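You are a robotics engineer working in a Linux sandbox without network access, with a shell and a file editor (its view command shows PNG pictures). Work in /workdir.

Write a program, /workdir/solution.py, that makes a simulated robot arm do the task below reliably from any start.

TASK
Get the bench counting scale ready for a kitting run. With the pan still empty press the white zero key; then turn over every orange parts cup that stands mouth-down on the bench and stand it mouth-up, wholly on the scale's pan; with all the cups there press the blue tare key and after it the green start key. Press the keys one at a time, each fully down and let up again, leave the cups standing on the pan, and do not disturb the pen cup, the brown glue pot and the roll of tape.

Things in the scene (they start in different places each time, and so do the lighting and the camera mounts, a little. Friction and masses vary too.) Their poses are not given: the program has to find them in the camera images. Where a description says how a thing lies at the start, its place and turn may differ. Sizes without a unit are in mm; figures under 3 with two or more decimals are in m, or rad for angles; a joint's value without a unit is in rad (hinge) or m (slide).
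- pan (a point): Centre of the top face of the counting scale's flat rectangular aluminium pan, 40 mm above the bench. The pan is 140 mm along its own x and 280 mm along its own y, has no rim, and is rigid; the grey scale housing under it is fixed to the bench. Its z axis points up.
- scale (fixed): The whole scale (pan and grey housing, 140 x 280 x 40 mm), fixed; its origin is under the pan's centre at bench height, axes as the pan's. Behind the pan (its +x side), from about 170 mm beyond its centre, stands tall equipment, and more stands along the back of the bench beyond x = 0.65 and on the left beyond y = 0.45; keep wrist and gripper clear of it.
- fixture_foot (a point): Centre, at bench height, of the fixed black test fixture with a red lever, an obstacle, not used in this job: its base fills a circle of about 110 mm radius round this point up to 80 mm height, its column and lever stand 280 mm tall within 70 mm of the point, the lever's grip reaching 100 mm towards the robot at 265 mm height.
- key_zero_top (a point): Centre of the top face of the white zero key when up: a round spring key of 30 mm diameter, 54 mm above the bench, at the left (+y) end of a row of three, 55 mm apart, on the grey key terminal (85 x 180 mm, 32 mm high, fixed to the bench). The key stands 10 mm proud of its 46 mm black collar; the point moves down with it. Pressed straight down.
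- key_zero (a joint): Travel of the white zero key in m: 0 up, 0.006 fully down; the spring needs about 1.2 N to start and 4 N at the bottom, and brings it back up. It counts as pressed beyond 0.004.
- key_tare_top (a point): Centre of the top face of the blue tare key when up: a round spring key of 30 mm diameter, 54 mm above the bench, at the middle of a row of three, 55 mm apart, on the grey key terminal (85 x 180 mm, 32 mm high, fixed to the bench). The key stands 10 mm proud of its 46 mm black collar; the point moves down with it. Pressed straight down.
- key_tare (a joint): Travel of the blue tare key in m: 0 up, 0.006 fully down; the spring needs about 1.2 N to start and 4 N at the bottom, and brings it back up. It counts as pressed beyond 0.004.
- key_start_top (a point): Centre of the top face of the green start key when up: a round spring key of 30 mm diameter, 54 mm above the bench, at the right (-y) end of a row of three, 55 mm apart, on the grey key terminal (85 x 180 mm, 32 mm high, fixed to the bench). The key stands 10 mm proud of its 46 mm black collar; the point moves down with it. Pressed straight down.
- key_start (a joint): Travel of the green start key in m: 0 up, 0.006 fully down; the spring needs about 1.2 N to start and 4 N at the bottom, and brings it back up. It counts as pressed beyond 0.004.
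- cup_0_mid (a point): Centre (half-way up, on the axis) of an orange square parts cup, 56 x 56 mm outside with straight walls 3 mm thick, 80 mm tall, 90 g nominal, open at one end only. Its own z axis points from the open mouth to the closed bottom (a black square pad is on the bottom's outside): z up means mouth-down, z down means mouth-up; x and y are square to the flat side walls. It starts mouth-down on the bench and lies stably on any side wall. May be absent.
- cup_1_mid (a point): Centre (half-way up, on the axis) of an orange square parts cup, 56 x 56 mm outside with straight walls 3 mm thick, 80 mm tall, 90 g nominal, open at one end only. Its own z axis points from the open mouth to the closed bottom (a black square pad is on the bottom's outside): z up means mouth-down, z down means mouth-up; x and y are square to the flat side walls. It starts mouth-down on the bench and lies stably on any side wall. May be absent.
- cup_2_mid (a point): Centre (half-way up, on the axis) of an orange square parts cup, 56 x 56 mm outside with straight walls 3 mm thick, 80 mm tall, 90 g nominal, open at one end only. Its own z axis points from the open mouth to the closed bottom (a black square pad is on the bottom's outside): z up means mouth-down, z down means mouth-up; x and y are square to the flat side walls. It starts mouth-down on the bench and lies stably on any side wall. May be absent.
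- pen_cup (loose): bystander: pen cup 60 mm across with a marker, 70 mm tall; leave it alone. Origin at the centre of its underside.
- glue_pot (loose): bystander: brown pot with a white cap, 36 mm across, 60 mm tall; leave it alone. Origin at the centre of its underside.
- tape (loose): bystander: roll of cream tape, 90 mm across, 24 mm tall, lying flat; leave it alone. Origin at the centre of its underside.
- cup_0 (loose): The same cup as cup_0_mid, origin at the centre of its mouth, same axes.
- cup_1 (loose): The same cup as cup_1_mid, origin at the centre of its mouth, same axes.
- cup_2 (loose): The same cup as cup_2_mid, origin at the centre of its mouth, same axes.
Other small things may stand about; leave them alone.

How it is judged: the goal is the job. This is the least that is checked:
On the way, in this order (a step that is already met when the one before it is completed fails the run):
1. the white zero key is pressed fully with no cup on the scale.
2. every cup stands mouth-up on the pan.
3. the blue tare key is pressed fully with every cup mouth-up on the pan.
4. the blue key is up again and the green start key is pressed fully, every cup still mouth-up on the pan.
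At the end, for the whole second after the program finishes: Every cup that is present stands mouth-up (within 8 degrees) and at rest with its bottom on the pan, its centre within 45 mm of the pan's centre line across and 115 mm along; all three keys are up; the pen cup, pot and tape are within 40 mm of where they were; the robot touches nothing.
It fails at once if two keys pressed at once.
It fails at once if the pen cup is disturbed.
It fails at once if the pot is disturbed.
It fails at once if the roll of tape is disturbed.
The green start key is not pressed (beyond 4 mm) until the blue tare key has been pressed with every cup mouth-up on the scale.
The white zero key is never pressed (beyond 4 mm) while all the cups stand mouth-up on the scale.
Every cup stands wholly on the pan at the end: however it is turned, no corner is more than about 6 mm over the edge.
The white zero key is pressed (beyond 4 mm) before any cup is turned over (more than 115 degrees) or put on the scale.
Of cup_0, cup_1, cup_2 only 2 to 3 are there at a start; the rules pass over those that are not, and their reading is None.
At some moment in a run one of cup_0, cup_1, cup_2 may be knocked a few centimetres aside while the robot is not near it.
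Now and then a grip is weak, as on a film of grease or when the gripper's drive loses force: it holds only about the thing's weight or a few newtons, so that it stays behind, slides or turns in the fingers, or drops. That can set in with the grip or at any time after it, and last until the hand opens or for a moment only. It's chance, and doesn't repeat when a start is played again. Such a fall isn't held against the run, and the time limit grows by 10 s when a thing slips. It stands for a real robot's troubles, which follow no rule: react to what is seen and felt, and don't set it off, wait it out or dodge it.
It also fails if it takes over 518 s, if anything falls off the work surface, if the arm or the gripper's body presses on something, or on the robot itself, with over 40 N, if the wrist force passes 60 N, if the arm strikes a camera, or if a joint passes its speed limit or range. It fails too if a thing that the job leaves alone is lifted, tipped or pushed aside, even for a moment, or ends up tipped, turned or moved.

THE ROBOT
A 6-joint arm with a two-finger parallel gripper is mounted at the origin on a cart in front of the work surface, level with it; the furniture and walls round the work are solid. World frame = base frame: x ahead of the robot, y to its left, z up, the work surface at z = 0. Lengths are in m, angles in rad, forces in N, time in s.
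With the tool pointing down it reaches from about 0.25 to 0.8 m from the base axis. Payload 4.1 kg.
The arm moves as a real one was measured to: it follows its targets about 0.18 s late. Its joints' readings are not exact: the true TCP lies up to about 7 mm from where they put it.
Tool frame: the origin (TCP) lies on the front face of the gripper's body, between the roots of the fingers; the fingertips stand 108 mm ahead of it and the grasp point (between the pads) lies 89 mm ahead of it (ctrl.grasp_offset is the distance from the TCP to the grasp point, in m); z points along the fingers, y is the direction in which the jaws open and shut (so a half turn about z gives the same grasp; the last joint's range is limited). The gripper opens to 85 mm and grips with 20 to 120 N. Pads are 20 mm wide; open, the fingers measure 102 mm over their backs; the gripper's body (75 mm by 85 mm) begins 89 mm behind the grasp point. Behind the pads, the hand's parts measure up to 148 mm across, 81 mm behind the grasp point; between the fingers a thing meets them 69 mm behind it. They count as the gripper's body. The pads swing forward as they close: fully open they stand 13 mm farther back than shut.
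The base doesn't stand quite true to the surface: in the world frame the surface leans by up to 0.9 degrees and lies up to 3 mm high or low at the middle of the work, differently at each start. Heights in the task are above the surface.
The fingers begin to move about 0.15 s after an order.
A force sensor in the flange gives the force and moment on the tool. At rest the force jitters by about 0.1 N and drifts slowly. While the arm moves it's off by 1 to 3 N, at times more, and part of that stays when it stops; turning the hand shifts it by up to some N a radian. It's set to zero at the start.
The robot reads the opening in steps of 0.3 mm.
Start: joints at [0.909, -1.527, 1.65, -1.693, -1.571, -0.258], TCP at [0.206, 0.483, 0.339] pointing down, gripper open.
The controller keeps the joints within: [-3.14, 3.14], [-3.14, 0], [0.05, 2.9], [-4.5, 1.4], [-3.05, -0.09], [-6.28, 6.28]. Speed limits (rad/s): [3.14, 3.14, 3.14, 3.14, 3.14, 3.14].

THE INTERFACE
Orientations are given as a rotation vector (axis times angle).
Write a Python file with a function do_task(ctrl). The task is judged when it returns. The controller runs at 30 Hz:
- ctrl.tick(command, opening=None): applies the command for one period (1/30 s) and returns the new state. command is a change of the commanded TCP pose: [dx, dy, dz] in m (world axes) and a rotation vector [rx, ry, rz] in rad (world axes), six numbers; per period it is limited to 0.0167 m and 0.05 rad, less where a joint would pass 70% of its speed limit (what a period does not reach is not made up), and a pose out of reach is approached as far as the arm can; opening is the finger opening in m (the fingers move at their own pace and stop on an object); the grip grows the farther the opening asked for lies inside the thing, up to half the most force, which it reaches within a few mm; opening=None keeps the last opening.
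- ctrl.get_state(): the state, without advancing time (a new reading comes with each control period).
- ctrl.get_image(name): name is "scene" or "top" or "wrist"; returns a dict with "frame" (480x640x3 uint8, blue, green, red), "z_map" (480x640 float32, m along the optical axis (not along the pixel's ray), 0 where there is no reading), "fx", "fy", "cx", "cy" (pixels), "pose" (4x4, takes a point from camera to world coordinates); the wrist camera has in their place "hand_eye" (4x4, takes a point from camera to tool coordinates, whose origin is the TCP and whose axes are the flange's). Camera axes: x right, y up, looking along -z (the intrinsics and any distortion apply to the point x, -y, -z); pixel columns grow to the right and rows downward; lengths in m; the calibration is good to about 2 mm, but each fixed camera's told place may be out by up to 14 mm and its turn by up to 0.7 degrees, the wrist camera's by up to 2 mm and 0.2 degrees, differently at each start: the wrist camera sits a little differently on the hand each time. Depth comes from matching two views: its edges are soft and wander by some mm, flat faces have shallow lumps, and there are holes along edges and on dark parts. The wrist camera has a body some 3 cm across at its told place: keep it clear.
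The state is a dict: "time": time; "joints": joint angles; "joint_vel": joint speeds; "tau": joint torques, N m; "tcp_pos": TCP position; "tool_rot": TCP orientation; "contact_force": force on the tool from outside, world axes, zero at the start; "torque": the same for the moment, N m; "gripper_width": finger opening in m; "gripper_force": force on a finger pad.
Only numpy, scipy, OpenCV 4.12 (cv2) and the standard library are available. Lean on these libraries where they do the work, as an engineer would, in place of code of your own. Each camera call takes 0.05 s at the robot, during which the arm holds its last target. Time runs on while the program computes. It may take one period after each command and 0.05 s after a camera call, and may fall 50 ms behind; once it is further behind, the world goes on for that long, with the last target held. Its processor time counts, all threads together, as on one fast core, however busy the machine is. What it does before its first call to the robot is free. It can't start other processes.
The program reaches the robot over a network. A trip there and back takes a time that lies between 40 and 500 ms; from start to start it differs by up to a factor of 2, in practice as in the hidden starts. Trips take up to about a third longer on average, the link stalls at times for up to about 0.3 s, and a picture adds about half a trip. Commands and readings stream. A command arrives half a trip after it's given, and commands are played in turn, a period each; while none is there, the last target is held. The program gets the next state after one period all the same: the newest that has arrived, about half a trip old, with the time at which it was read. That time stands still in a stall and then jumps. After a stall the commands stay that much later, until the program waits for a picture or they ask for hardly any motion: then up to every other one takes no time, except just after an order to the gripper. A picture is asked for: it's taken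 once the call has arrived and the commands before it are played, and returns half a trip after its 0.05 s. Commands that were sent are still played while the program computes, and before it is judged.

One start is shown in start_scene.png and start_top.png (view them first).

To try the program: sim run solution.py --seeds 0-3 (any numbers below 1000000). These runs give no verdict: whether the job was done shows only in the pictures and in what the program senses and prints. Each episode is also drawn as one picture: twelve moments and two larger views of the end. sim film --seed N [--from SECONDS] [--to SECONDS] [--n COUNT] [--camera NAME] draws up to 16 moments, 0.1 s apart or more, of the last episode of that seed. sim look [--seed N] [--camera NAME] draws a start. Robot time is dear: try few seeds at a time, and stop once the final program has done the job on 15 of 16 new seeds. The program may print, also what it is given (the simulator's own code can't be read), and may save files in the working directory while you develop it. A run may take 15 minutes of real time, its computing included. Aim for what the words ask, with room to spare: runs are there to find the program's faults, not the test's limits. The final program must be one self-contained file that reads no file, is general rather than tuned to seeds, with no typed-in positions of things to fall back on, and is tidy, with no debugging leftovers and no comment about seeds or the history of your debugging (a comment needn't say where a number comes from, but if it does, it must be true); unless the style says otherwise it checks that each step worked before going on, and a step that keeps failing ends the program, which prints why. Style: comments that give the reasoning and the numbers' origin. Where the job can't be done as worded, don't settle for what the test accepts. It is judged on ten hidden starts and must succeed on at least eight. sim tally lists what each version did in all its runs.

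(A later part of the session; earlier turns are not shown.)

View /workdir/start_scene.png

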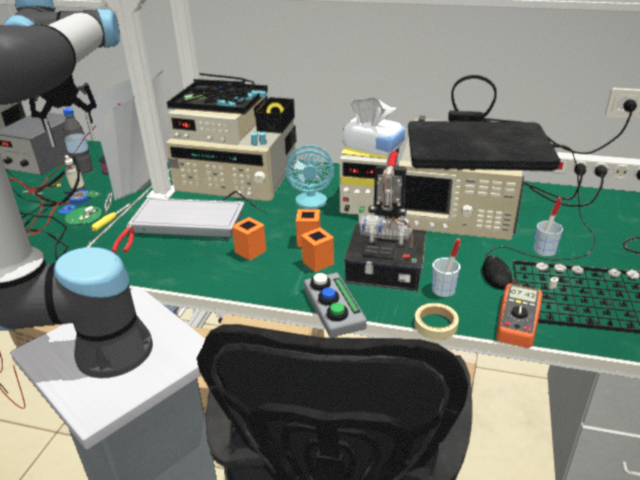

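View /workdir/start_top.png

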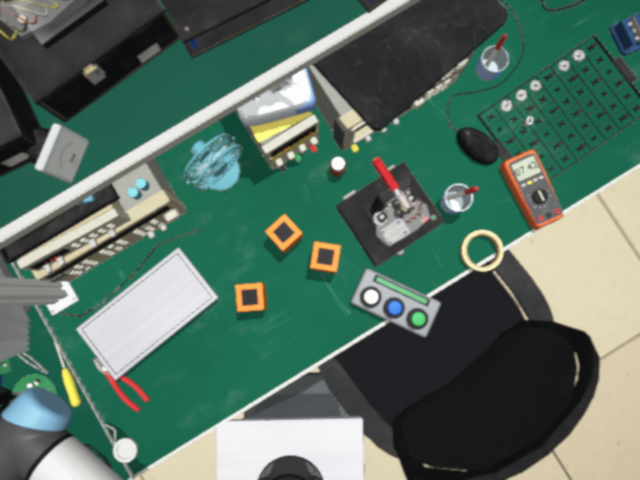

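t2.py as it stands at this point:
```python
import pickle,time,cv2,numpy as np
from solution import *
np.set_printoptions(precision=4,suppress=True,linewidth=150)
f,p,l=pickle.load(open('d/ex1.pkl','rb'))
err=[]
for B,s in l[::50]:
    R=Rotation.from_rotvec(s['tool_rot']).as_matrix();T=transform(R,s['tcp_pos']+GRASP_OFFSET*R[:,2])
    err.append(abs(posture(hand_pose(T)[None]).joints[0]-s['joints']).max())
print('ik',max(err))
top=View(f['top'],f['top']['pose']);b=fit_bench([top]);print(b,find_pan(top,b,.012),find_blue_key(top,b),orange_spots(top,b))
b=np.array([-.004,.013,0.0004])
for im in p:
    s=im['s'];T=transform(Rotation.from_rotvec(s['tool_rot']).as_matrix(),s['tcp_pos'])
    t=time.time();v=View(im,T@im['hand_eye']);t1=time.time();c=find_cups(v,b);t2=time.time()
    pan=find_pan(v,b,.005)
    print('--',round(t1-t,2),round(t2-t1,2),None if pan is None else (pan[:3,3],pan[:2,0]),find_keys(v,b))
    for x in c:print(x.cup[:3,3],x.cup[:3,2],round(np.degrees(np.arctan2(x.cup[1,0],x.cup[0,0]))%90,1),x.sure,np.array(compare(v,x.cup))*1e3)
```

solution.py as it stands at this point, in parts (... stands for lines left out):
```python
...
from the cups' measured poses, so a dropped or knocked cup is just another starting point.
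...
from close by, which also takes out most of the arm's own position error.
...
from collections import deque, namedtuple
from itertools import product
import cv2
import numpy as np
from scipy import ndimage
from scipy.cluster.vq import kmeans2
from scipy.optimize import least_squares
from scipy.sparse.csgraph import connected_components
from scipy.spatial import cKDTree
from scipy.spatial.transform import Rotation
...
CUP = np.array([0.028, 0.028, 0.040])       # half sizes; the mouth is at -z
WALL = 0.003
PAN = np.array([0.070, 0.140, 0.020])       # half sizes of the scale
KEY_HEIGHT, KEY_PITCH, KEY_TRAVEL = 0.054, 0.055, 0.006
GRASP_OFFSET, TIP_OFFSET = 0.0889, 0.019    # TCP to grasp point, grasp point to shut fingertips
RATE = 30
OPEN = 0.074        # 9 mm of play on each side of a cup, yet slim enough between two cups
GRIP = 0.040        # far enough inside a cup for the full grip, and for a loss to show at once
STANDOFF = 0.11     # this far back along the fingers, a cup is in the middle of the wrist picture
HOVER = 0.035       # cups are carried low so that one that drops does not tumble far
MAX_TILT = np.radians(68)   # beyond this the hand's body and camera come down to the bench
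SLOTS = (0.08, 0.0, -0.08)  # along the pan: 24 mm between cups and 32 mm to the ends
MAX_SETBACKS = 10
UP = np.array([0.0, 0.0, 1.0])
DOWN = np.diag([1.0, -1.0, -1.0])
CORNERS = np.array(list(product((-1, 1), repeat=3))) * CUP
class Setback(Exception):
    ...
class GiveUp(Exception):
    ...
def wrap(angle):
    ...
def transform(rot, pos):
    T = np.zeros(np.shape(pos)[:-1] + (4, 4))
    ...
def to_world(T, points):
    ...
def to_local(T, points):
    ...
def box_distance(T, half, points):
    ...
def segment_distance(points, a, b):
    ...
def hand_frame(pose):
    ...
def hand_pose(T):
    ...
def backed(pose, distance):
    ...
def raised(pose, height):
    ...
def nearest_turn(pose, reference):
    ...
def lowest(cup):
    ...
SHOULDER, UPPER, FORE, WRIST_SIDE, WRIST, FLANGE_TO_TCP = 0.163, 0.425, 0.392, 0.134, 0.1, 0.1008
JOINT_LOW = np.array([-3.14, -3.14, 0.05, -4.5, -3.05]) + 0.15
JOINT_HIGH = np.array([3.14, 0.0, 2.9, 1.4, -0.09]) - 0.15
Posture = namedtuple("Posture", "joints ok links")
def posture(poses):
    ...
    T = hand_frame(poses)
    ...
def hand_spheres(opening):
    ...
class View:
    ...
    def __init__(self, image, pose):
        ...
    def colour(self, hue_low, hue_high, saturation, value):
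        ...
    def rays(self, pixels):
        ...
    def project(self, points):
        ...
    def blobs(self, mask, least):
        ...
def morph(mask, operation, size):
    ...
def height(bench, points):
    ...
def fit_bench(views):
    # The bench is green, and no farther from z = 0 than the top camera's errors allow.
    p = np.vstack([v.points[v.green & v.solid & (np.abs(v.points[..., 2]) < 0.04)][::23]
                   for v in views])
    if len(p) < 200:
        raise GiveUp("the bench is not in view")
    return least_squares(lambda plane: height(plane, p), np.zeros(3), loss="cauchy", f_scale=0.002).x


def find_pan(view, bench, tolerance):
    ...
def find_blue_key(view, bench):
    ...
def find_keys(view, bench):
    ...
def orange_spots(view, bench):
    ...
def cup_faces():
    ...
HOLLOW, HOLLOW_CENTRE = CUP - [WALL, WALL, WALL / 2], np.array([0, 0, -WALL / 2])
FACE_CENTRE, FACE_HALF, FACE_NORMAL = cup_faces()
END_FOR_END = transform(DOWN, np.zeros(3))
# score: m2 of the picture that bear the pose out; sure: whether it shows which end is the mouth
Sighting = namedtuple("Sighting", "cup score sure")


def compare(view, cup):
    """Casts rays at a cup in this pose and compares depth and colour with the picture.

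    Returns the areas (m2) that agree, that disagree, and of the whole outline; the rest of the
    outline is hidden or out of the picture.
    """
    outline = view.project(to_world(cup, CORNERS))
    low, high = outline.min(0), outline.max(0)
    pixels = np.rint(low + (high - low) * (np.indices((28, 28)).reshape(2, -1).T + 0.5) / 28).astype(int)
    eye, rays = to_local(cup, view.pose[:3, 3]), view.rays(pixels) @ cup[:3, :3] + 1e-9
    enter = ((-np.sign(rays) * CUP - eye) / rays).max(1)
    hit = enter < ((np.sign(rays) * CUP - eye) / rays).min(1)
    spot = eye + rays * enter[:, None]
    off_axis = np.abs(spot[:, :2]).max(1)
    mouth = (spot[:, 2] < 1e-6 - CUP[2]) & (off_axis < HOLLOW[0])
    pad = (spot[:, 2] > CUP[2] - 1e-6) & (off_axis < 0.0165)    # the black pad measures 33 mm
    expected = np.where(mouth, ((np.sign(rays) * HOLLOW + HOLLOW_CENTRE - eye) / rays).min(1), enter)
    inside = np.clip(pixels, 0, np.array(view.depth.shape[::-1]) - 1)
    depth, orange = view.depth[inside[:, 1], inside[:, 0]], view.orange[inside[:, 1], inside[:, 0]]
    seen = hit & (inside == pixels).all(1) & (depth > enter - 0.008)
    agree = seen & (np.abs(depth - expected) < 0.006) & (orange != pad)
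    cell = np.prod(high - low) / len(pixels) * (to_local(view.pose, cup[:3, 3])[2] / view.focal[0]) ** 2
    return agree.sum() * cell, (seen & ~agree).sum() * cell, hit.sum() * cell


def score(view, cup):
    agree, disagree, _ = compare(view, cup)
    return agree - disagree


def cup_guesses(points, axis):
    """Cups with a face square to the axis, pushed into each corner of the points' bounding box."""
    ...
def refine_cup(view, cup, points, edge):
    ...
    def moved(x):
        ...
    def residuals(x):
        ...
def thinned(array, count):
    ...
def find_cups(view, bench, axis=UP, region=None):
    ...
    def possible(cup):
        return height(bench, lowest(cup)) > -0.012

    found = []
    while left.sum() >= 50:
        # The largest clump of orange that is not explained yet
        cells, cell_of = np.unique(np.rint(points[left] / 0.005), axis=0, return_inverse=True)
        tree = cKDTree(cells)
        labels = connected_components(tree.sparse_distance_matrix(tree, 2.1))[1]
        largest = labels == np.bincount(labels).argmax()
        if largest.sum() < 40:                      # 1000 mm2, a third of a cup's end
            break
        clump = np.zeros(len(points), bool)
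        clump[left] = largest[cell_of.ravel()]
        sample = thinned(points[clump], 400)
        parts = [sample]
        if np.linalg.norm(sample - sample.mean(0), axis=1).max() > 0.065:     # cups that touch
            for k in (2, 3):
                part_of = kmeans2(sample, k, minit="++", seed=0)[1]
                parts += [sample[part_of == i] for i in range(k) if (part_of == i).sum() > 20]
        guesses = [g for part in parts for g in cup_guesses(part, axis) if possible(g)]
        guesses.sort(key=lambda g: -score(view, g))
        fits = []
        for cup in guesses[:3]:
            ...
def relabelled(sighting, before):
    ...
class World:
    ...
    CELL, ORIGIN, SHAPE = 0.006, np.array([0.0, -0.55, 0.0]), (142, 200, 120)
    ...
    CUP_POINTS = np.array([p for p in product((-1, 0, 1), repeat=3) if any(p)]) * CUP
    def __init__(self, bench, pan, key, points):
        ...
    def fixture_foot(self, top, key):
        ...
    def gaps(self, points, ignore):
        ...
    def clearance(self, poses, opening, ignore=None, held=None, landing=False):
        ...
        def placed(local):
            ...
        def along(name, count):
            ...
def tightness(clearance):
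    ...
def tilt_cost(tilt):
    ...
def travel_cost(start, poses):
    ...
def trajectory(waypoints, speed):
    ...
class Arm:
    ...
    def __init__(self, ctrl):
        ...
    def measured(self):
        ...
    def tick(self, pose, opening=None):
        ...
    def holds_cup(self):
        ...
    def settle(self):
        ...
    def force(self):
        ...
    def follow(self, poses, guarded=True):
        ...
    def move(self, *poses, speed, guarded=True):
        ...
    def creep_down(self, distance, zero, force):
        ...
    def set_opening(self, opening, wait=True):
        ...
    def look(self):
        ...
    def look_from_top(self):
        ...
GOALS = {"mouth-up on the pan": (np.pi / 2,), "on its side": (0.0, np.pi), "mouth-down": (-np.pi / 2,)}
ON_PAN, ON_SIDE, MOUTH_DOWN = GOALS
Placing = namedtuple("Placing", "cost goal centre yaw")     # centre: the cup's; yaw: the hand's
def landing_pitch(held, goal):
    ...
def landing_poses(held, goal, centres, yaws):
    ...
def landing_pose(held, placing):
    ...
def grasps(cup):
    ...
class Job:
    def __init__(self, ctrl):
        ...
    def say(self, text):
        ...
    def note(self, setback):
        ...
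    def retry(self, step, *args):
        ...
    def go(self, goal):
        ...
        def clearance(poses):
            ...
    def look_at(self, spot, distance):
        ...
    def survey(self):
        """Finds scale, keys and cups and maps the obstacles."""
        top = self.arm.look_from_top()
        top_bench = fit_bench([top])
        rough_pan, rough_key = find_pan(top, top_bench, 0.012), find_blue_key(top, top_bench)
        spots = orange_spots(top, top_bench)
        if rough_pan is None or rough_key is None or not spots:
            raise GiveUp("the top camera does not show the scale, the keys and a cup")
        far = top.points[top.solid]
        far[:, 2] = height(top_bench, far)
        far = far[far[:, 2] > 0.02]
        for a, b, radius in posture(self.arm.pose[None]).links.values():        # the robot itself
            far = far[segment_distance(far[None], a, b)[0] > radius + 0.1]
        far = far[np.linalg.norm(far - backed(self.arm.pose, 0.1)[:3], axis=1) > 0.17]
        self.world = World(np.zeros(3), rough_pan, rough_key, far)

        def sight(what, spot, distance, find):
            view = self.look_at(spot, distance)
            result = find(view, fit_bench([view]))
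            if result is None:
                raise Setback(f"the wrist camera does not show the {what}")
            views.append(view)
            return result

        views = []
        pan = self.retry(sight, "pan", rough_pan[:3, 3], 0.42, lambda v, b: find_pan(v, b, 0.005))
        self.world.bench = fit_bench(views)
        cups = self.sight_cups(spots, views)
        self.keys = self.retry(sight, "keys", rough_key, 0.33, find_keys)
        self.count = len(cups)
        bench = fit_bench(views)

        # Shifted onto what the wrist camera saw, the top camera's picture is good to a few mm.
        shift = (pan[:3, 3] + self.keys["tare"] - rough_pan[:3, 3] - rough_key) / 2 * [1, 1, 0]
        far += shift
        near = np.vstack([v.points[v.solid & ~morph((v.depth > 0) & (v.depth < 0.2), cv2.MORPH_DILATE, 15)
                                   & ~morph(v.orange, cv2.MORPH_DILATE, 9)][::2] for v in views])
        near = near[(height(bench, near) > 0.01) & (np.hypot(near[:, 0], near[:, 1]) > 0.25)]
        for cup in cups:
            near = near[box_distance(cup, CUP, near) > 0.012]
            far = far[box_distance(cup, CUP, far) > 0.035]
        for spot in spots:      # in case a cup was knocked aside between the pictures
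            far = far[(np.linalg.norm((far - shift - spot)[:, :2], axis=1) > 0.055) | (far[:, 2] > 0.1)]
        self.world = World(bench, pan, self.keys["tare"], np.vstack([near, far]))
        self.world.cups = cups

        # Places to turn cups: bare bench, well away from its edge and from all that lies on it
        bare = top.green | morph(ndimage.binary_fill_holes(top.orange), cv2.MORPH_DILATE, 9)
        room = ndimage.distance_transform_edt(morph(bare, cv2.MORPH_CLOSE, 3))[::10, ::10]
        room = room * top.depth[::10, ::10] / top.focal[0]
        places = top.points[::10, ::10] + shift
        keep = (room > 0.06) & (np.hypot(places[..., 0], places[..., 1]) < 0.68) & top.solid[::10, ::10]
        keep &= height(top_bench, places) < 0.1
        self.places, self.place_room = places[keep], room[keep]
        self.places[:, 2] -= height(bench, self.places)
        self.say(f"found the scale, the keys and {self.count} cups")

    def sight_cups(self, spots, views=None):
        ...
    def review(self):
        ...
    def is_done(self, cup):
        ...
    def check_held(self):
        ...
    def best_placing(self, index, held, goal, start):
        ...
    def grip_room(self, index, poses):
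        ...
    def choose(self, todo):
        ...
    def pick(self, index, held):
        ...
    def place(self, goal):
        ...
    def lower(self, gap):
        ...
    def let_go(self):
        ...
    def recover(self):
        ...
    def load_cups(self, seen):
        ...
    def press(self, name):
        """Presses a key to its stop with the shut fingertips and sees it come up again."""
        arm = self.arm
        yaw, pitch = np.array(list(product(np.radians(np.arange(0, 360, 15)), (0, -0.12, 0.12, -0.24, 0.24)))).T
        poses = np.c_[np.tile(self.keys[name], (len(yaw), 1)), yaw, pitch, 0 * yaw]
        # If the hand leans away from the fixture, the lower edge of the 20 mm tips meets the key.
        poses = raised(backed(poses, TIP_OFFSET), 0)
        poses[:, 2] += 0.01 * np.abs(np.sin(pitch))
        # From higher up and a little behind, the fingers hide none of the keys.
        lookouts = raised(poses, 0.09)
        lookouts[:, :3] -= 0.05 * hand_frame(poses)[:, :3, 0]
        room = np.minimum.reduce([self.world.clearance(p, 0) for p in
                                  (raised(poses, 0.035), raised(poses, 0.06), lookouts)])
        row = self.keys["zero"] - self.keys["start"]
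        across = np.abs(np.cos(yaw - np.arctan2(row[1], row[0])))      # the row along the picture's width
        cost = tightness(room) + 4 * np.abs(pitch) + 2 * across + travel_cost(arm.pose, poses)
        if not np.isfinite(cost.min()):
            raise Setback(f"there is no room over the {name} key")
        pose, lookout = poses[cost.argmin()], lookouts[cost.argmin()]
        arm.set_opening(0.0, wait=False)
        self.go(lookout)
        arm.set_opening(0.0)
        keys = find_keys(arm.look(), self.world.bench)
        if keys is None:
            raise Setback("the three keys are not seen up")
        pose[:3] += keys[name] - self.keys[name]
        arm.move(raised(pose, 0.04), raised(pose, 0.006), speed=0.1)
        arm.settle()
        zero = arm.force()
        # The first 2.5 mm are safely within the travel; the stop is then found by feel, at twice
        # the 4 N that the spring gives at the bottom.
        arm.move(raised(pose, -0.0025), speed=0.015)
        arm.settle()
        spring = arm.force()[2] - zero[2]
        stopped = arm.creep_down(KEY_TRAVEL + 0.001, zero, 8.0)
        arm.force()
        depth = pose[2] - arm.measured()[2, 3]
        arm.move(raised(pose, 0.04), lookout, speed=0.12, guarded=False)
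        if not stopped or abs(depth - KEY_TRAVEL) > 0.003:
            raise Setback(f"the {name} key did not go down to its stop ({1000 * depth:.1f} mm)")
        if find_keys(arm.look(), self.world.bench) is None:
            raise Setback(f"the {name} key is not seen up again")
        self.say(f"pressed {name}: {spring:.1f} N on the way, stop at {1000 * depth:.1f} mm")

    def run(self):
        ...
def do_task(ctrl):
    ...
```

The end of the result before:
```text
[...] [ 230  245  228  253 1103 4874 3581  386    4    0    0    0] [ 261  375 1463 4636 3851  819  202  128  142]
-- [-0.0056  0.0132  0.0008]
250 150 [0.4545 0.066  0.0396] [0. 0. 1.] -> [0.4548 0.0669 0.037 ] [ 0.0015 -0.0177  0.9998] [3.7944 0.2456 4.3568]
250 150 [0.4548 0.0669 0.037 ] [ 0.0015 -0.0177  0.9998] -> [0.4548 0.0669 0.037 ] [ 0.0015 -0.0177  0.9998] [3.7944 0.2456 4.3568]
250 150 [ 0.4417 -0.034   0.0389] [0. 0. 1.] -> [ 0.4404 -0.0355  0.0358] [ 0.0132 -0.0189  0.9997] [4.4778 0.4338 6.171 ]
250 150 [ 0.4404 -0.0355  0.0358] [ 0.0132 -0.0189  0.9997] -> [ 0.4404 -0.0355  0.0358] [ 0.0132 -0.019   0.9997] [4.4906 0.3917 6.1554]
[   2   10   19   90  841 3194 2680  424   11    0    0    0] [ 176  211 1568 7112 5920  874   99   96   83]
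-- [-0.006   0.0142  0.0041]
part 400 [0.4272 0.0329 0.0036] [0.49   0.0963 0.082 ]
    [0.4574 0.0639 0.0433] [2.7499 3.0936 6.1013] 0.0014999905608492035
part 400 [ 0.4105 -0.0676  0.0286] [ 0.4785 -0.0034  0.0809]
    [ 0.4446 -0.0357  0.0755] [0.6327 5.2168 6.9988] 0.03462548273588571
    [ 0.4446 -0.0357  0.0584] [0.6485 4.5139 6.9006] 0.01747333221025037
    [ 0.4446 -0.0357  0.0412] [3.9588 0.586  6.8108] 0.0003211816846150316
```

```bash
cd /workdir; python3 - <<'E'
s=open('solution.py').read()
def rep(a,b):
    global s
    assert s.count(a)==1,(a,s.count(a)); s=s.replace(a,b)
rep("def compare(view, cup):","def compare(view, cup, tolerance=0.006):")
rep('''    depth, orange = view.depth[inside[:, 1], inside[:, 0]], view.orange[inside[:, 1], inside[:, 0]]
    seen = hit & (inside == pixels).all(1) & (depth > enter - 0.008)
    agree = seen & (np.abs(depth - expected) < 0.006) & (orange != pad)
''','''    depth, solid, orange = (a[inside[:, 1], inside[:, 0]] for a in (view.depth, view.solid, view.orange))
    seen = hit & (inside == pixels).all(1) & (depth > enter - tolerance - 0.002)
    # On soft edges only the colour can be trusted.
    agree = seen & (~solid | (np.abs(depth - expected) < tolerance)) & (orange != pad)
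''')
rep('''def score(view, cup):
    agree, disagree, _ = compare(view, cup)''','''def score(view, cup, tolerance=0.006):
    agree, disagree, _ = compare(view, cup, tolerance)''')
rep("guesses.sort(key=lambda g: -score(view, g))","guesses.sort(key=lambda g: -score(view, g, 0.014))      # guesses are some mm off")
rep("guesses[:3]","guesses[:5]")
rep('''    return least_squares(lambda plane: height(plane, p), np.zeros(3), loss="cauchy", f_scale=0.002).x
''','''    plane = least_squares(lambda plane: height(plane, p), np.zeros(3), loss="cauchy", f_scale=0.002).x
    # Pan, keys and cups all measure 2 mm less above the green mat than their described heights.
    return plane - [0, 0, 0.002]
''')
rep("near = near[(height(bench, near) > 0.01)","near = near[(height(bench, near) > 0.012)")
rep("poses = raised(backed(poses, TIP_OFFSET), 0)","poses = backed(poses, TIP_OFFSET)")
open('solution.py','w').write(s)
E
OMP_NUM_THREADS=1 python3 t2.py
cat > tail.py <<'E'

# ---- development recorder
import pickle as _pk, os as _os, time as _tm, traceback as _tb
class _Rec:
    def __init__(s,c):
        s.c=c;s.log=[];s.n=0;s.st=c.get_state();s.dir='d/r%d'%(_tm.time()*1000%1e8);_os.makedirs(s.dir);print('REC',s.dir)
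    def get_state(s):return s.c.get_state()
    def tick(s,cmd,o=None):
        s.st=s.c.tick(cmd,o);s.log.append(s.st);return s.st
    def get_image(s,n):
        im=s.c.get_image(n);_pk.dump((n,im,s.st),open('%s/%03d.pkl'%(s.dir,s.n),'wb'));s.n+=1
        _pk.dump(s.log,open(s.dir+'/log%03d.pk'%s.n,'wb'));s.log=[]
        return im
_ch=Job.choose
def _choose(self,todo):
    t=_tm.process_time();r=_ch(self,todo);i,h,g=r
    p=hand_pose(self.world.cups[i]@np.linalg.inv(h))
    self.say('  plan cup %d -> %s at %s room %.3f cpu %.1f'%(i,g,np.round(p,2),self.grip_room(i,p[None])[0],_tm.process_time()-t));return r
Job.choose=_choose
_ck=Job.check_held
def _check(self):
    r=_ck(self);self.say('    held slid %.1f gap %.1f F %.0f w %.1f %s'%(r[0]*1e3,r[1]*1e3,self.arm.state['gripper_force'],1e3*self.arm.state['gripper_width'],np.round(self.arm.pose,2)));return r
Job.check_held=_check
_sv=Job.survey
def _survey(self):
    _sv(self);_pk.dump((self.world.__dict__,self.places,self.place_room,self.keys),open(self.arm.ctrl.dir+'/world.pk','wb'))
Job.survey=_survey
_rv=Job.review
def _review(self):
    _rv(self);self.say('  review '+' '.join('%s/%.2f'%(np.round(1e3*to_local(self.world.pan,c[:3,3])).astype(int),-c[2,2]) for c in self.world.cups))
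Job.review=_review
_dt=do_task
def do_task(ctrl):
    _dt(_Rec(ctrl))
E
cat solution.py tail.py > dev.py; time sim run dev.py --seeds 2
```

```text
ik 0.00011690176628187388
[0.0077 0.0159 0.0044] [[ 0.8901 -0.4557  0.      0.417 ]
 [ 0.4557  0.8901  0.      0.281 ]
 [ 0.      0.      1.      0.03  ]
 [ 0.      0.      0.      1.    ]] [ 0.4049 -0.2187  0.0537] [array([ 0.5756, -0.0585,  0.0778]), array([0.4721, 0.056 , 0.0831]), array([ 0.4516, -0.0407,  0.0791])]
-- 0.03 0.22 (array([0.3989, 0.2758, 0.0188]), array([0.885 , 0.4656])) None
[0.4541 0.0636 0.0364] [ 0.0099 -0.0087  0.9999] 20.0 True [6.4683 0.1155 6.7917]
-- 0.04 0.18 (array([0.4008, 0.2771, 0.0202]), array([0.8866, 0.4626])) None
[0.4555 0.0668 0.0373] [ 0.0077 -0.0074  0.9999] 20.1 True [3.6859 0.0332 3.9073]
[ 0.5643 -0.0526  0.035 ] [-0.0004 -0.0198  0.9998] 52.7 True [5.3316 0.1534 5.8303]
[ 0.4415 -0.0357  0.0357] [-0.0021 -0.0272  0.9996] 63.7 True [4.4309 0.2369 4.9167]
-- 0.02 0.3 None {'zero': array([ 0.4244, -0.1692,  0.048 ]), 'tare': array([ 0.3925, -0.2149,  0.0471]), 'start': array([ 0.3625, -0.2613,  0.0465])}
[0.4582 0.0685 0.0381] [ 0.0021 -0.0186  0.9998] 20.0 True [7.0054 0.227  7.4594]
[ 0.5659 -0.0503  0.036 ] [ 0.0062 -0.0258  0.9996] 50.9 True [3.9069 0.1407 7.1263]
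[ 0.4446 -0.0333  0.0365] [ 0.002  -0.0121  0.9999] 65.0 True [5.1702 0.1251 5.4371]
-- 0.01 0.24 None {'zero': array([ 0.4235, -0.1683,  0.0483]), 'tare': array([ 0.3928, -0.2148,  0.0477]), 'start': array([ 0.3628, -0.2603,  0.0468])}
[ 0.5661 -0.0495  0.0363] [ 0.0073 -0.0165  0.9998] 51.9 True [5.8768 0.174  7.7133]
-- 0.02 0.33 None None
[ 0.4414 -0.0377  0.0351] [-0.0038 -0.0028  1.    ] 65.4 True [6.1744 0.1975 6.622 ]
[ 0.5633 -0.0544  0.0345] [ 0.0022 -0.0153  0.9999] 52.6 True [5.9714 0.2284 6.5152]
[0.455  0.0643 0.0362] [ 0.0171 -0.0073  0.9998] 19.9 True [5.0335 0.1393 5.3956]
-- 0.02 0.07 None None
[0.4548 0.0669 0.037 ] [ 0.0015 -0.0177  0.9998] 20.1 True [4.0083 0.0317 4.3568]
[ 0.4404 -0.0355  0.0358] [ 0.0132 -0.019   0.9997] 63.8 True [4.7005 0.1819 6.1554]
-- 0.02 0.1 (array([0.3986, 0.2863, 0.0225]), array([0.8868, 0.4621])) None
[0.4559 0.0682 0.0401] [ 0.013  -0.0097  0.9999] 20.4 True [5.752  0.0866 6.0887]
[ 0.4423 -0.0338  0.0389] [ 0.0018 -0.013   0.9999] 64.0 True [4.3523 0.0923 6.7658]
-- 0.02 0.06 (array([0.3991, 0.2764, 0.0199]), array([0.8859, 0.4638])) None
[0.4538 0.0642 0.0375] [ 0.0024 -0.0108  0.9999] 20.0 True [6.8759 0.1388 8.0167]
-- 0.02 0.05 (array([0.3987, 0.2768, 0.0199]), array([0.8863, 0.4631])) None
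[0.4539 0.0639 0.0373] [-0.     -0.0169  0.9999] 19.7 True [7.2585 0.1554 7.989 ]
-- 0.02 0.06 (array([0.3995, 0.2772, 0.0199]), array([0.8887, 0.4586])) None
[0.4538 0.0639 0.0373] [ 0.0025 -0.0198  0.9998] 20.3 True [7.2274 0.2312 8.0595]
-- 0.02 0.14 (array([0.4022, 0.278 , 0.0202]), array([0.886 , 0.4637])) None
seed 2: ran (227.57 s, 5.8 s of it while the program computed)
  peaks (forces smoothed over 0.04 s; joint_speed as a share of its limit): {'wrist_N': 19.22, 'joint_speed': 0.42}
  printed:
    REC d/r23494620
       9.6 s  found the scale, the keys and 3 cups
      24.0 s  pressed zero: 2.3 N on the way, stop at 5.4 mm
      27.2 s    review [ -45 -212   18]/-1.00 [  -4 -368   16]/-1.00 [-105 -297   17]/-1.00
      27.2 s    plan cup 2 -> on its side at [ 0.44 -0.03  0.04  1.14 -0.79 -0.01] room 0.028 cpu 0.8
      36.3 s      held slid 1.1 gap -2.6 F 62 w 54.8 [ 0.45 -0.03  0.04  1.11 -0.76  0.01]
      38.8 s      held slid 0.7 gap 32.1 F 63 w 54.8 [ 0.45 -0.03  0.07  1.11 -0.76  0.01]
      43.5 s      held slid 0.3 gap 31.9 F 63 w 54.8 [ 0.3   0.06  0.06  1.66  0.83 -0.  ]
      45.9 s      held slid 0.3 gap 12.0 F 63 w 54.8 [ 0.3   0.06  0.04  1.66  0.83 -0.  ]
      54.5 s  set a cup down on its side
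      54.5 s    plan cup 2 -> mouth-up on the pan at [ 0.3   0.06  0.03  1.66 -0.79 -0.  ] room 0.044 cpu 0.4
      62.3 s      held slid 0.8 gap -2.7 F 61 w 54.8 [ 0.31  0.07  0.03  1.65 -0.8   0.  ]
      64.8 s      held slid 0.3 gap 32.2 F 63 w 54.8 [ 0.31  0.07  0.06  1.65 -0.8   0.  ]
      70.4 s      held slid 0.2 gap 33.1 F 63 w 54.8 [ 0.36  0.35  0.11  3.62  0.79 -0.  ]
      72.8 s      held slid 0.3 gap 11.7 F 63 w 54.8 [ 0.36  0.35  0.09  3.62  0.79 -0.  ]
      79.6 s  set a cup down mouth-up on the pan
      83.9 s    review [ 0 81 64]/1.00 [ -47 -213   18]/-1.00 [ -15 -323   16]/-1.00
      83.9 s    plan cup 1 -> on its side at [ 0.46  0.07  0.04  1.92  0.61 -0.01] room 0.039 cpu 0.6
      92.7 s      held slid 1.5 gap -1.9 F 63 w 55.1 [ 0.46  0.06  0.04  1.92  0.62 -0.01]
      95.1 s      held slid 0.6 gap 32.6 F 64 w 55.1 [ 0.46  0.06  0.07  1.92  0.62 -0.01]
      99.3 s      held slid 0.3 gap 30.5 F 64 w 55.1 [ 0.37  0.02  0.06  1.66 -0.93 -0.  ]
     101.7 s      held slid 0.5 gap 12.0 F 64 w 55.1 [ 0.37  0.02  0.04  1.66 -0.93 -0.  ]
     110.4 s  set a cup down on its side
     110.4 s    plan cup 1 -> mouth-up on the pan at [0.37 0.02 0.03 1.66 0.79 0.01] room 0.030 cpu 0.3
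     118.4 s      held slid 0.9 gap -2.3 F 63 w 54.8 [0.37 0.01 0.03 1.66 0.78 0.  ]
     120.8 s      held slid 0.2 gap 32.8 F 63 w 54.8 [0.37 0.01 0.06 1.66 0.78 0.  ]
     125.2 s      held slid 0.4 gap 33.3 F 63 w 54.8 [ 0.44  0.21  0.11  2.05 -0.78 -0.  ]
     127.6 s      held slid 0.6 gap 11.6 F 63 w 54.8 [ 0.44  0.21  0.09  2.05 -0.78 -0.  ]
     134.0 s  set a cup down mouth-up on the pan
     137.0 s    review [ 1 81 63]/1.00 [ -16 -323   16]/-1.00 [ -4 -83  60]/1.00
     137.0 s    plan cup 1 -> on its side at [ 0.53 -0.02  0.04 -0.71 -0.79  0.  ] room 0.045 cpu 0.6
     145.8 s      held slid 2.1 gap -2.0 F 63 w 54.8 [ 0.53 -0.02  0.04 -0.69 -0.79  0.01]
     148.3 s      held slid 0.2 gap 32.8 F 63 w 54.8 [ 0.53 -0.02  0.07 -0.69 -0.79  0.01]
     153.4 s      held slid 0.6 gap 29.9 F 63 w 54.8 [ 0.48 -0.01  0.06  0.87  0.77  0.  ]
     155.7 s      held slid 0.5 gap 12.3 F 63 w 54.8 [ 0.48 -0.01  0.04  0.87  0.77  0.  ]
     164.2 s  set a cup down on its side
     164.2 s    plan cup 1 -> mouth-up on the pan at [ 0.47 -0.02  0.03  0.87 -0.96  0.  ] room 0.024 cpu 0.5
     172.2 s      held slid 0.6 gap -2.7 F 64 w 54.4 [ 0.48 -0.01  0.03  0.86 -0.97  0.02]
     174.6 s      held slid 0.4 gap 32.2 F 63 w 54.4 [ 0.48 -0.01  0.07  0.86 -0.97  0.02]
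     181.1 s      held slid 87.2 gap 1.2 F 63 w 54.4 [ 0.4   0.27  0.12 -1.09  0.61  0.  ]
     181.1 s  the cup has slid 87 mm in the fingers
     181.1 s  setback: there is no clear route
     187.5 s    review [  5 -22  61]/1.00 [ -1 -83  60]/1.00 [ 1 80 62]/1.00
     202.4 s  pressed tare: 2.5 N on the way, stop at 5.5 mm
     206.1 s    review [  5 -22  61]/1.00 [ -2 -84  60]/1.00 [ 0 79 62]/1.00
     221.2 s  pressed start: 2.1 N on the way, stop at 5.5 mm
     225.0 s    review [  5 -23  61]/1.00 [ -2 -83  60]/1.00 [-4 79 62]/1.00
     225.0 s  done: the cups stand mouth-up on the pan, zero, tare and start are pressed
seed 2 drawn, picture: /workdir/pics/film_4_2.png
1 run

real	6m56.552s
user	0m0.038s
sys	0m0.004s
```

View /workdir/pics/film_4_2.png

```bash
cd /workdir; cat > rv.py <<'E'
import pickle,glob,sys,cv2,numpy as np
from solution import *
np.set_printoptions(precision=3,suppress=True,linewidth=170)
def log(d): return sum([pickle.load(open(f,'rb')) for f in sorted(glob.glob(d+'/log*'))],[])
def view(f):
    n,im,s=pickle.load(open(f,'rb'))
    T=im['pose'] if n!='wrist' else transform(Rotation.from_rotvec(s['tool_rot']).as_matrix(),s['tcp_pos'])@im['hand_eye']
    return n,im,s,View(im,T)
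def draw(img,v,cups):
    for c in cups:
        p=v.project(to_world(c.cup,CORNERS)).astype(int)
        for i in range(8):
            for b in(1,2,4):
                if not i&b:cv2.line(img,tuple(p[i]),tuple(p[i|b]),(255,255,0) if (not i&1 and b!=1) else (255,0,255),1)
if __name__=='__main__':
    d,mode,t0,t1=sys.argv[1],sys.argv[2],float(sys.argv[3]),float(sys.argv[4])
    if mode=='log':
        for s in [s for s in log(d) if t0<s['time']<t1][::int(sys.argv[5])]:print('%.2f'%s['time'],s['tcp_pos'],s['contact_force'],'%.1f %.1f'%(s['gripper_force'],s['gripper_width']*1e3))
    else:
        ims=[];bench=pickle.load(open(d+'/world.pk','rb'))[0]['bench'] if glob.glob(d+'/world.pk') else np.zeros(3)
        for f in sorted(glob.glob(d+'/*.pkl')):
            if not t0<=pickle.load(open(f,'rb'))[2]['time']<t1:continue
            n,im,s,v=view(f);img=im['frame'].copy()
            if n=='wrist':
                hold=.05<s['gripper_width']<.06
                c=find_cups(v,bench,Rotation.from_rotvec(s['tool_rot']).as_matrix()[:,1] if hold else UP);draw(img,v,c)
                print(f,s['time'],[(x.cup[:3,3],x.cup[:3,2],x.sure,np.array(compare(v,x.cup))*1e3) for x in c])
            cv2.putText(img,'%.1f'%s['time'],(5,470),0,1,(0,255,255),2);ims.append(img)
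        while len(ims)%3:ims.append(ims[0]*0)
        m=np.vstack([np.hstack(ims[i:i+3]) for i in range(0,len(ims),3)]);cv2.imwrite('m.png',cv2.resize(m,None,fx=.75,fy=.75,interpolation=cv2.INTER_AREA))
E
python3 rv.py d/r23494620 log 174.5 184 6; python3 rv.py d/r23494620 log 16 22 5;python3 rv.py d/r23494620 log 72.8 78.5 5; python3 rv.py d/r23494620 img 160 207
```

View /workdir/m.png

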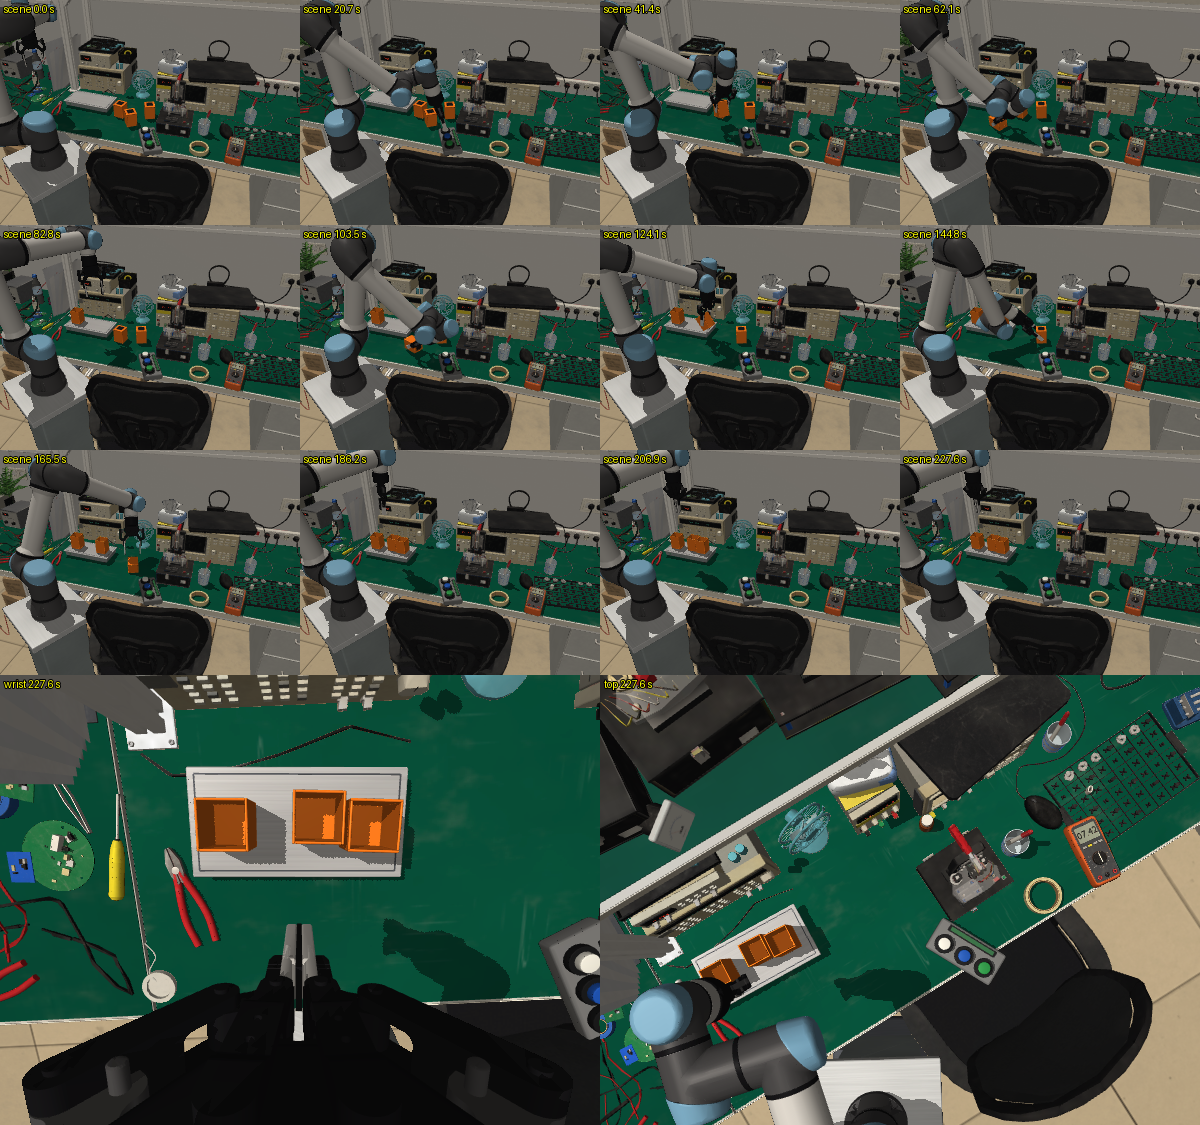

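```text
174.51 [ 0.432 -0.071  0.118] [-0.741 -0.93  -1.59 ] 63.1 54.4
175.60 [ 0.432 -0.071  0.118] [-0.582 -0.944 -1.773] 63.1 54.4
175.80 [ 0.432 -0.071  0.118] [-0.614 -0.764 -1.767] 63.1 54.4
176.00 [ 0.432 -0.071  0.118] [-0.442 -0.963 -1.57 ] 63.1 54.4
176.20 [ 0.432 -0.071  0.118] [-0.628 -0.966 -1.945] 63.1 54.4
176.38 [ 0.432 -0.071  0.124] [-0.854 -0.629 -2.534] 63.1 54.4
176.60 [ 0.432 -0.071  0.151] [-0.6   -1.487 -1.696] 63.1 54.4
176.80 [ 0.432 -0.072  0.189] [-0.617 -1.754 -1.711] 63.1 54.4
177.00 [ 0.432 -0.071  0.226] [-0.406 -1.834 -1.042] 63.1 54.4
177.19 [ 0.427 -0.061  0.25 ] [-0.519 -1.877 -1.694] 63.1 54.4
177.39 [ 0.417 -0.042  0.262] [-0.961 -1.936 -1.911] 63.1 54.4
177.60 [ 0.408 -0.018  0.269] [-1.65  -1.356 -1.055] 63.1 54.4
177.80 [0.4   0.006 0.275] [-1.557 -1.431 -1.338] 63.1 54.4
178.00 [0.394 0.028 0.28 ] [-2.012 -1.658 -1.519] 63.1 54.4
178.18 [0.39  0.048 0.284] [-1.174 -1.888 -1.319] 63.1 54.4
178.40 [0.387 0.07  0.288] [-2.112 -1.427 -1.419] 63.1 54.4
178.60 [0.386 0.088 0.291] [-2.517 -1.398 -0.973] 63.2 54.4
178.80 [0.386 0.104 0.292] [-2.205 -1.262 -0.741] 63.2 54.4
178.99 [0.39  0.121 0.292] [-3.304 -1.203 -1.851] 63.2 54.4
179.20 [0.398 0.141 0.292] [-2.362 -1.325 -1.373] 63.2 54.4
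179.40 [0.407 0.158 0.29 ] [-3.913 -1.441 -1.383] 63.2 54.4
179.60 [0.414 0.174 0.288] [-2.634 -2.106 -1.266] 63.2 54.4
179.80 [0.42  0.189 0.286] [-3.213 -1.59  -1.4  ] 63.2 54.4
180.00 [0.424 0.203 0.283] [-3.051 -1.206 -1.277] 63.2 54.4
180.20 [0.426 0.215 0.278] [-2.982  0.133 -1.162] 63.2 54.4
180.38 [0.426 0.223 0.261] [-3.656 -0.44   0.016] 63.2 54.4
180.59 [0.426 0.225 0.227] [-3.593 -0.47  -1.197] 63.2 54.4
180.80 [0.426 0.225 0.203] [-3.127 -0.392 -1.962] 63.2 54.4
181.00 [0.426 0.226 0.197] [-3.266 -0.449 -1.085] 63.2 54.4
182.29 [0.426 0.226 0.196] [-3.384 -0.419 -0.831] 63.2 54.4
182.49 [0.426 0.226 0.196] [-3.393 -0.238 -0.785] 63.2 54.4
182.68 [0.426 0.226 0.196] [-3.11  -0.258 -0.835] 63.2 54.4
182.89 [0.426 0.226 0.196] [-3.303 -0.213  0.068] 0.0 59.3
183.09 [0.426 0.226 0.196] [-2.378 -0.04  -0.164] 0.1 73.9
183.29 [0.426 0.226 0.196] [-3.496 -0.22   0.029] 0.0 73.9
183.49 [0.426 0.226 0.196] [-3.393 -0.123 -0.029] 0.0 73.9
183.69 [0.426 0.225 0.196] [-3.055 -0.166 -0.317] 0.0 73.9
183.89 [0.427 0.223 0.2  ] [-3.828  0.196 -0.311] 0.0 73.9
16.02 [ 0.4   -0.156  0.162] [-3.057 -1.16   0.762] 0.0 0.0
16.20 [ 0.4   -0.156  0.161] [-3.22  -0.619  0.652] 0.0 0.0
16.37 [ 0.4   -0.156  0.161] [-3.106 -0.845  0.681] 0.0 0.0
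16.53 [ 0.4   -0.156  0.161] [-3.073 -0.647  0.626] 0.0 0.0
16.70 [ 0.4   -0.156  0.161] [-3.012 -0.555  0.648] 0.0 0.0
16.87 [ 0.4   -0.156  0.161] [-3.117 -1.001  0.606] 0.0 0.0
17.03 [ 0.4   -0.156  0.161] [-2.96  -0.912  0.168] 0.0 0.0
17.20 [ 0.4   -0.156  0.16 ] [-3.104 -0.735  0.441] 0.0 0.0
17.37 [ 0.4   -0.156  0.159] [-3.124 -0.404  0.504] 0.0 0.0
17.52 [ 0.4   -0.156  0.156] [-3.175 -0.713  0.038] 0.0 0.0
17.70 [ 0.4   -0.156  0.154] [-3.705 -0.321  1.773] 0.9 -0.0
17.87 [ 0.4   -0.156  0.153] [-3.88   0.262  2.743] 1.2 -0.0
18.03 [ 0.4   -0.156  0.152] [-4.296  0.093  2.958] 1.3 -0.0
18.20 [ 0.4   -0.156  0.152] [-4.424  0.207  3.035] 1.3 -0.0
18.37 [ 0.4   -0.156  0.152] [-4.166  0.229  3.153] 1.3 -0.0
18.53 [ 0.4   -0.156  0.152] [-4.293  0.188  2.884] 1.3 -0.0
18.69 [ 0.4   -0.156  0.152] [-4.321  0.173  2.994] 1.3 -0.0
18.86 [ 0.4   -0.156  0.152] [-4.305  0.514  3.22 ] 1.3 -0.0
19.03 [ 0.4   -0.156  0.152] [-4.436  0.555  3.362] 1.4 -0.0
19.20 [ 0.4   -0.156  0.152] [-4.58   0.545  3.395] 1.4 -0.0
19.37 [ 0.4   -0.156  0.152] [-4.48   0.397  3.29 ] 1.4 -0.0
19.52 [ 0.4   -0.156  0.152] [-4.437  0.682  3.39 ] 1.5 -0.0
19.70 [ 0.4   -0.156  0.151] [-4.649  0.615  3.348] 1.6 -0.0
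19.86 [ 0.4   -0.156  0.151] [-4.719  0.546  3.415] 1.6 -0.0
20.03 [ 0.4   -0.156  0.151] [-4.69   0.706  3.743] 1.6 -0.0
20.19 [ 0.4   -0.156  0.151] [-4.647  0.811  3.48 ] 1.6 -0.0
20.36 [ 0.4   -0.156  0.151] [-4.949  0.752  3.756] 1.7 -0.0
20.53 [ 0.4   -0.156  0.15 ] [-4.706  0.89   3.575] 1.7 -0.0
20.70 [ 0.4   -0.156  0.15 ] [-4.852  0.886  3.711] 1.8 -0.0
20.86 [ 0.4   -0.156  0.15 ] [-4.989  0.689  3.627] 1.8 -0.0
21.03 [ 0.4   -0.156  0.15 ] [-4.847  1.018  3.735] 1.8 -0.0
21.20 [ 0.4   -0.156  0.15 ] [-5.082  0.916  3.871] 1.9 -0.0
21.37 [ 0.4   -0.156  0.15 ] [-5.38   1.155  4.346] 2.2 -0.0
21.53 [ 0.4   -0.156  0.15 ] [-5.828  1.685  5.817] 2.8 -0.0
21.70 [ 0.4   -0.156  0.15 ] [-7.037  2.376  8.375] 4.0 -0.0
21.85 [ 0.4   -0.156  0.149] [-8.457  3.264 10.933] 5.3 -0.0
72.81 [0.306 0.318 0.156] [-3.234  2.459 -0.594] 63.3 54.8
73.80 [0.306 0.318 0.156] [-3.129  2.607 -0.581] 63.3 54.8
73.96 [0.306 0.318 0.156] [-3.362  2.453 -0.536] 63.3 54.8
74.13 [0.306 0.318 0.156] [-3.296  2.485 -0.308] 63.3 54.8
74.29 [0.306 0.318 0.156] [-3.31   2.514 -0.291] 63.3 54.8
74.47 [0.306 0.318 0.156] [-3.211  2.521 -0.423] 63.3 54.8
74.62 [0.306 0.318 0.156] [-3.368  2.619 -0.451] 63.3 54.8
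74.79 [0.306 0.318 0.155] [-3.288  2.618 -0.564] 63.3 54.8
74.97 [0.306 0.318 0.152] [-3.489  2.688 -0.623] 63.3 54.8
75.13 [0.306 0.318 0.149] [-3.381  2.861 -0.895] 63.3 54.8
75.29 [0.306 0.318 0.147] [-3.292  2.465 -0.759] 63.3 54.8
75.47 [0.306 0.318 0.147] [-3.303  2.424 -0.642] 63.3 54.8
75.63 [0.306 0.318 0.147] [-3.263  2.415 -0.594] 63.3 54.8
75.80 [0.306 0.318 0.147] [-3.569  2.416 -0.566] 63.3 54.8
75.96 [0.306 0.318 0.147] [-3.154  2.335 -0.482] 63.3 54.8
76.13 [0.306 0.318 0.146] [-3.17   2.44  -0.486] 63.3 54.8
76.28 [0.306 0.318 0.146] [-3.175  2.282 -0.608] 63.3 54.8
76.47 [0.306 0.318 0.146] [-3.473  2.546 -0.59 ] 63.3 54.8
76.62 [0.306 0.318 0.146] [-3.454  2.43  -0.65 ] 63.3 54.8
76.80 [0.306 0.318 0.145] [-3.478  2.537 -0.524] 63.3 54.8
76.96 [0.306 0.318 0.145] [-3.448  2.499 -0.631] 63.3 54.8
77.12 [0.306 0.318 0.145] [-3.341  2.405 -0.62 ] 63.3 54.8
77.30 [0.306 0.318 0.145] [-3.291  2.513 -0.652] 63.3 54.8
77.46 [0.306 0.318 0.145] [-3.308  2.483 -0.563] 63.3 54.8
77.63 [0.306 0.318 0.144] [-3.4    2.472  0.531] 63.2 54.8
77.79 [0.306 0.319 0.144] [-3.743  1.975  2.757] 63.6 54.8
77.97 [0.306 0.319 0.144] [-4.377  1.69   4.215] 63.8 54.8
78.12 [0.306 0.319 0.144] [-4.483  1.514  4.819] 63.8 54.8
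78.30 [0.306 0.319 0.144] [-4.441  1.318  6.024] 63.9 54.8
78.47 [0.306 0.319 0.144] [-3.084  2.338 -0.014] 0.0 61.9
d/r23494620/034.pkl 167.4417 [(array([0.44 , 0.207, 0.083]), array([-0.002,  0.025, -1.   ]), np.True_, array([7.835, 0.162, 8.451])), (array([0.367, 0.351, 0.086]), array([-0.001,  0.025, -1.   ]), np.True_, array([6.962, 0.081, 9.458])), (array([ 0.485, -0.007,  0.027]), array([0.643, 0.766, 0.016]), np.True_, array([5.63 , 0.016, 5.918]))]
d/r23494620/035.pkl 172.2083 [(array([0.439, 0.207, 0.083]), array([ 0.003,  0.023, -1.   ]), np.True_, array([7.356, 0.134, 9.219])), (array([ 0.485, -0.007,  0.027]), array([0.644, 0.765, 0.014]), np.True_, array([6.221, 0.038, 6.418]))]
d/r23494620/036.pkl 174.6417 [(array([0.439, 0.207, 0.083]), array([ 0.001,  0.023, -1.   ]), np.True_, array([8.237, 0.126, 8.761])), (array([ 0.485, -0.007,  0.061]), array([0.642, 0.767, 0.015]), np.True_, array([6.239, 0.047, 6.408]))]
d/r23494620/037.pkl 181.1 [(array([0.435, 0.206, 0.082]), array([ 0.006,  0.016, -1.   ]), np.True_, array([5.988, 0.106, 6.402])), (array([0.399, 0.277, 0.115]), array([-0.003, -0.004, -1.   ]), np.True_, array([5.305, 0.085, 6.423]))]
d/r23494620/038.pkl 187.4583 [(array([0.413, 0.259, 0.08 ]), array([-0.022,  0.001, -1.   ]), np.True_, array([3.439, 0.211, 4.078])), (array([0.436, 0.203, 0.079]), array([ 0.003,  0.014, -1.   ]), np.True_, array([3.68 , 0.15 , 4.651])), (array([0.363, 0.348, 0.081]), array([ 0.013,  0.012, -1.   ]), np.True_, array([3.956, 0.28 , 4.516]))]
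d/r23494620/039.pkl 191.3167 []
d/r23494620/040.pkl 202.375 []
d/r23494620/041.pkl 206.075 [(array([0.413, 0.26 , 0.08 ]), array([-0.013,  0.003, -1.   ]), np.True_, array([3.413, 0.183, 4.042])), (array([0.436, 0.202, 0.08 ]), array([-0.011,  0.035, -0.999]), np.True_, array([3.619, 0.216, 4.727])), (array([0.363, 0.347, 0.081]), array([ 0.011,  0.019, -1.   ]), np.True_, array([3.998, 0.331, 4.629]))]
```

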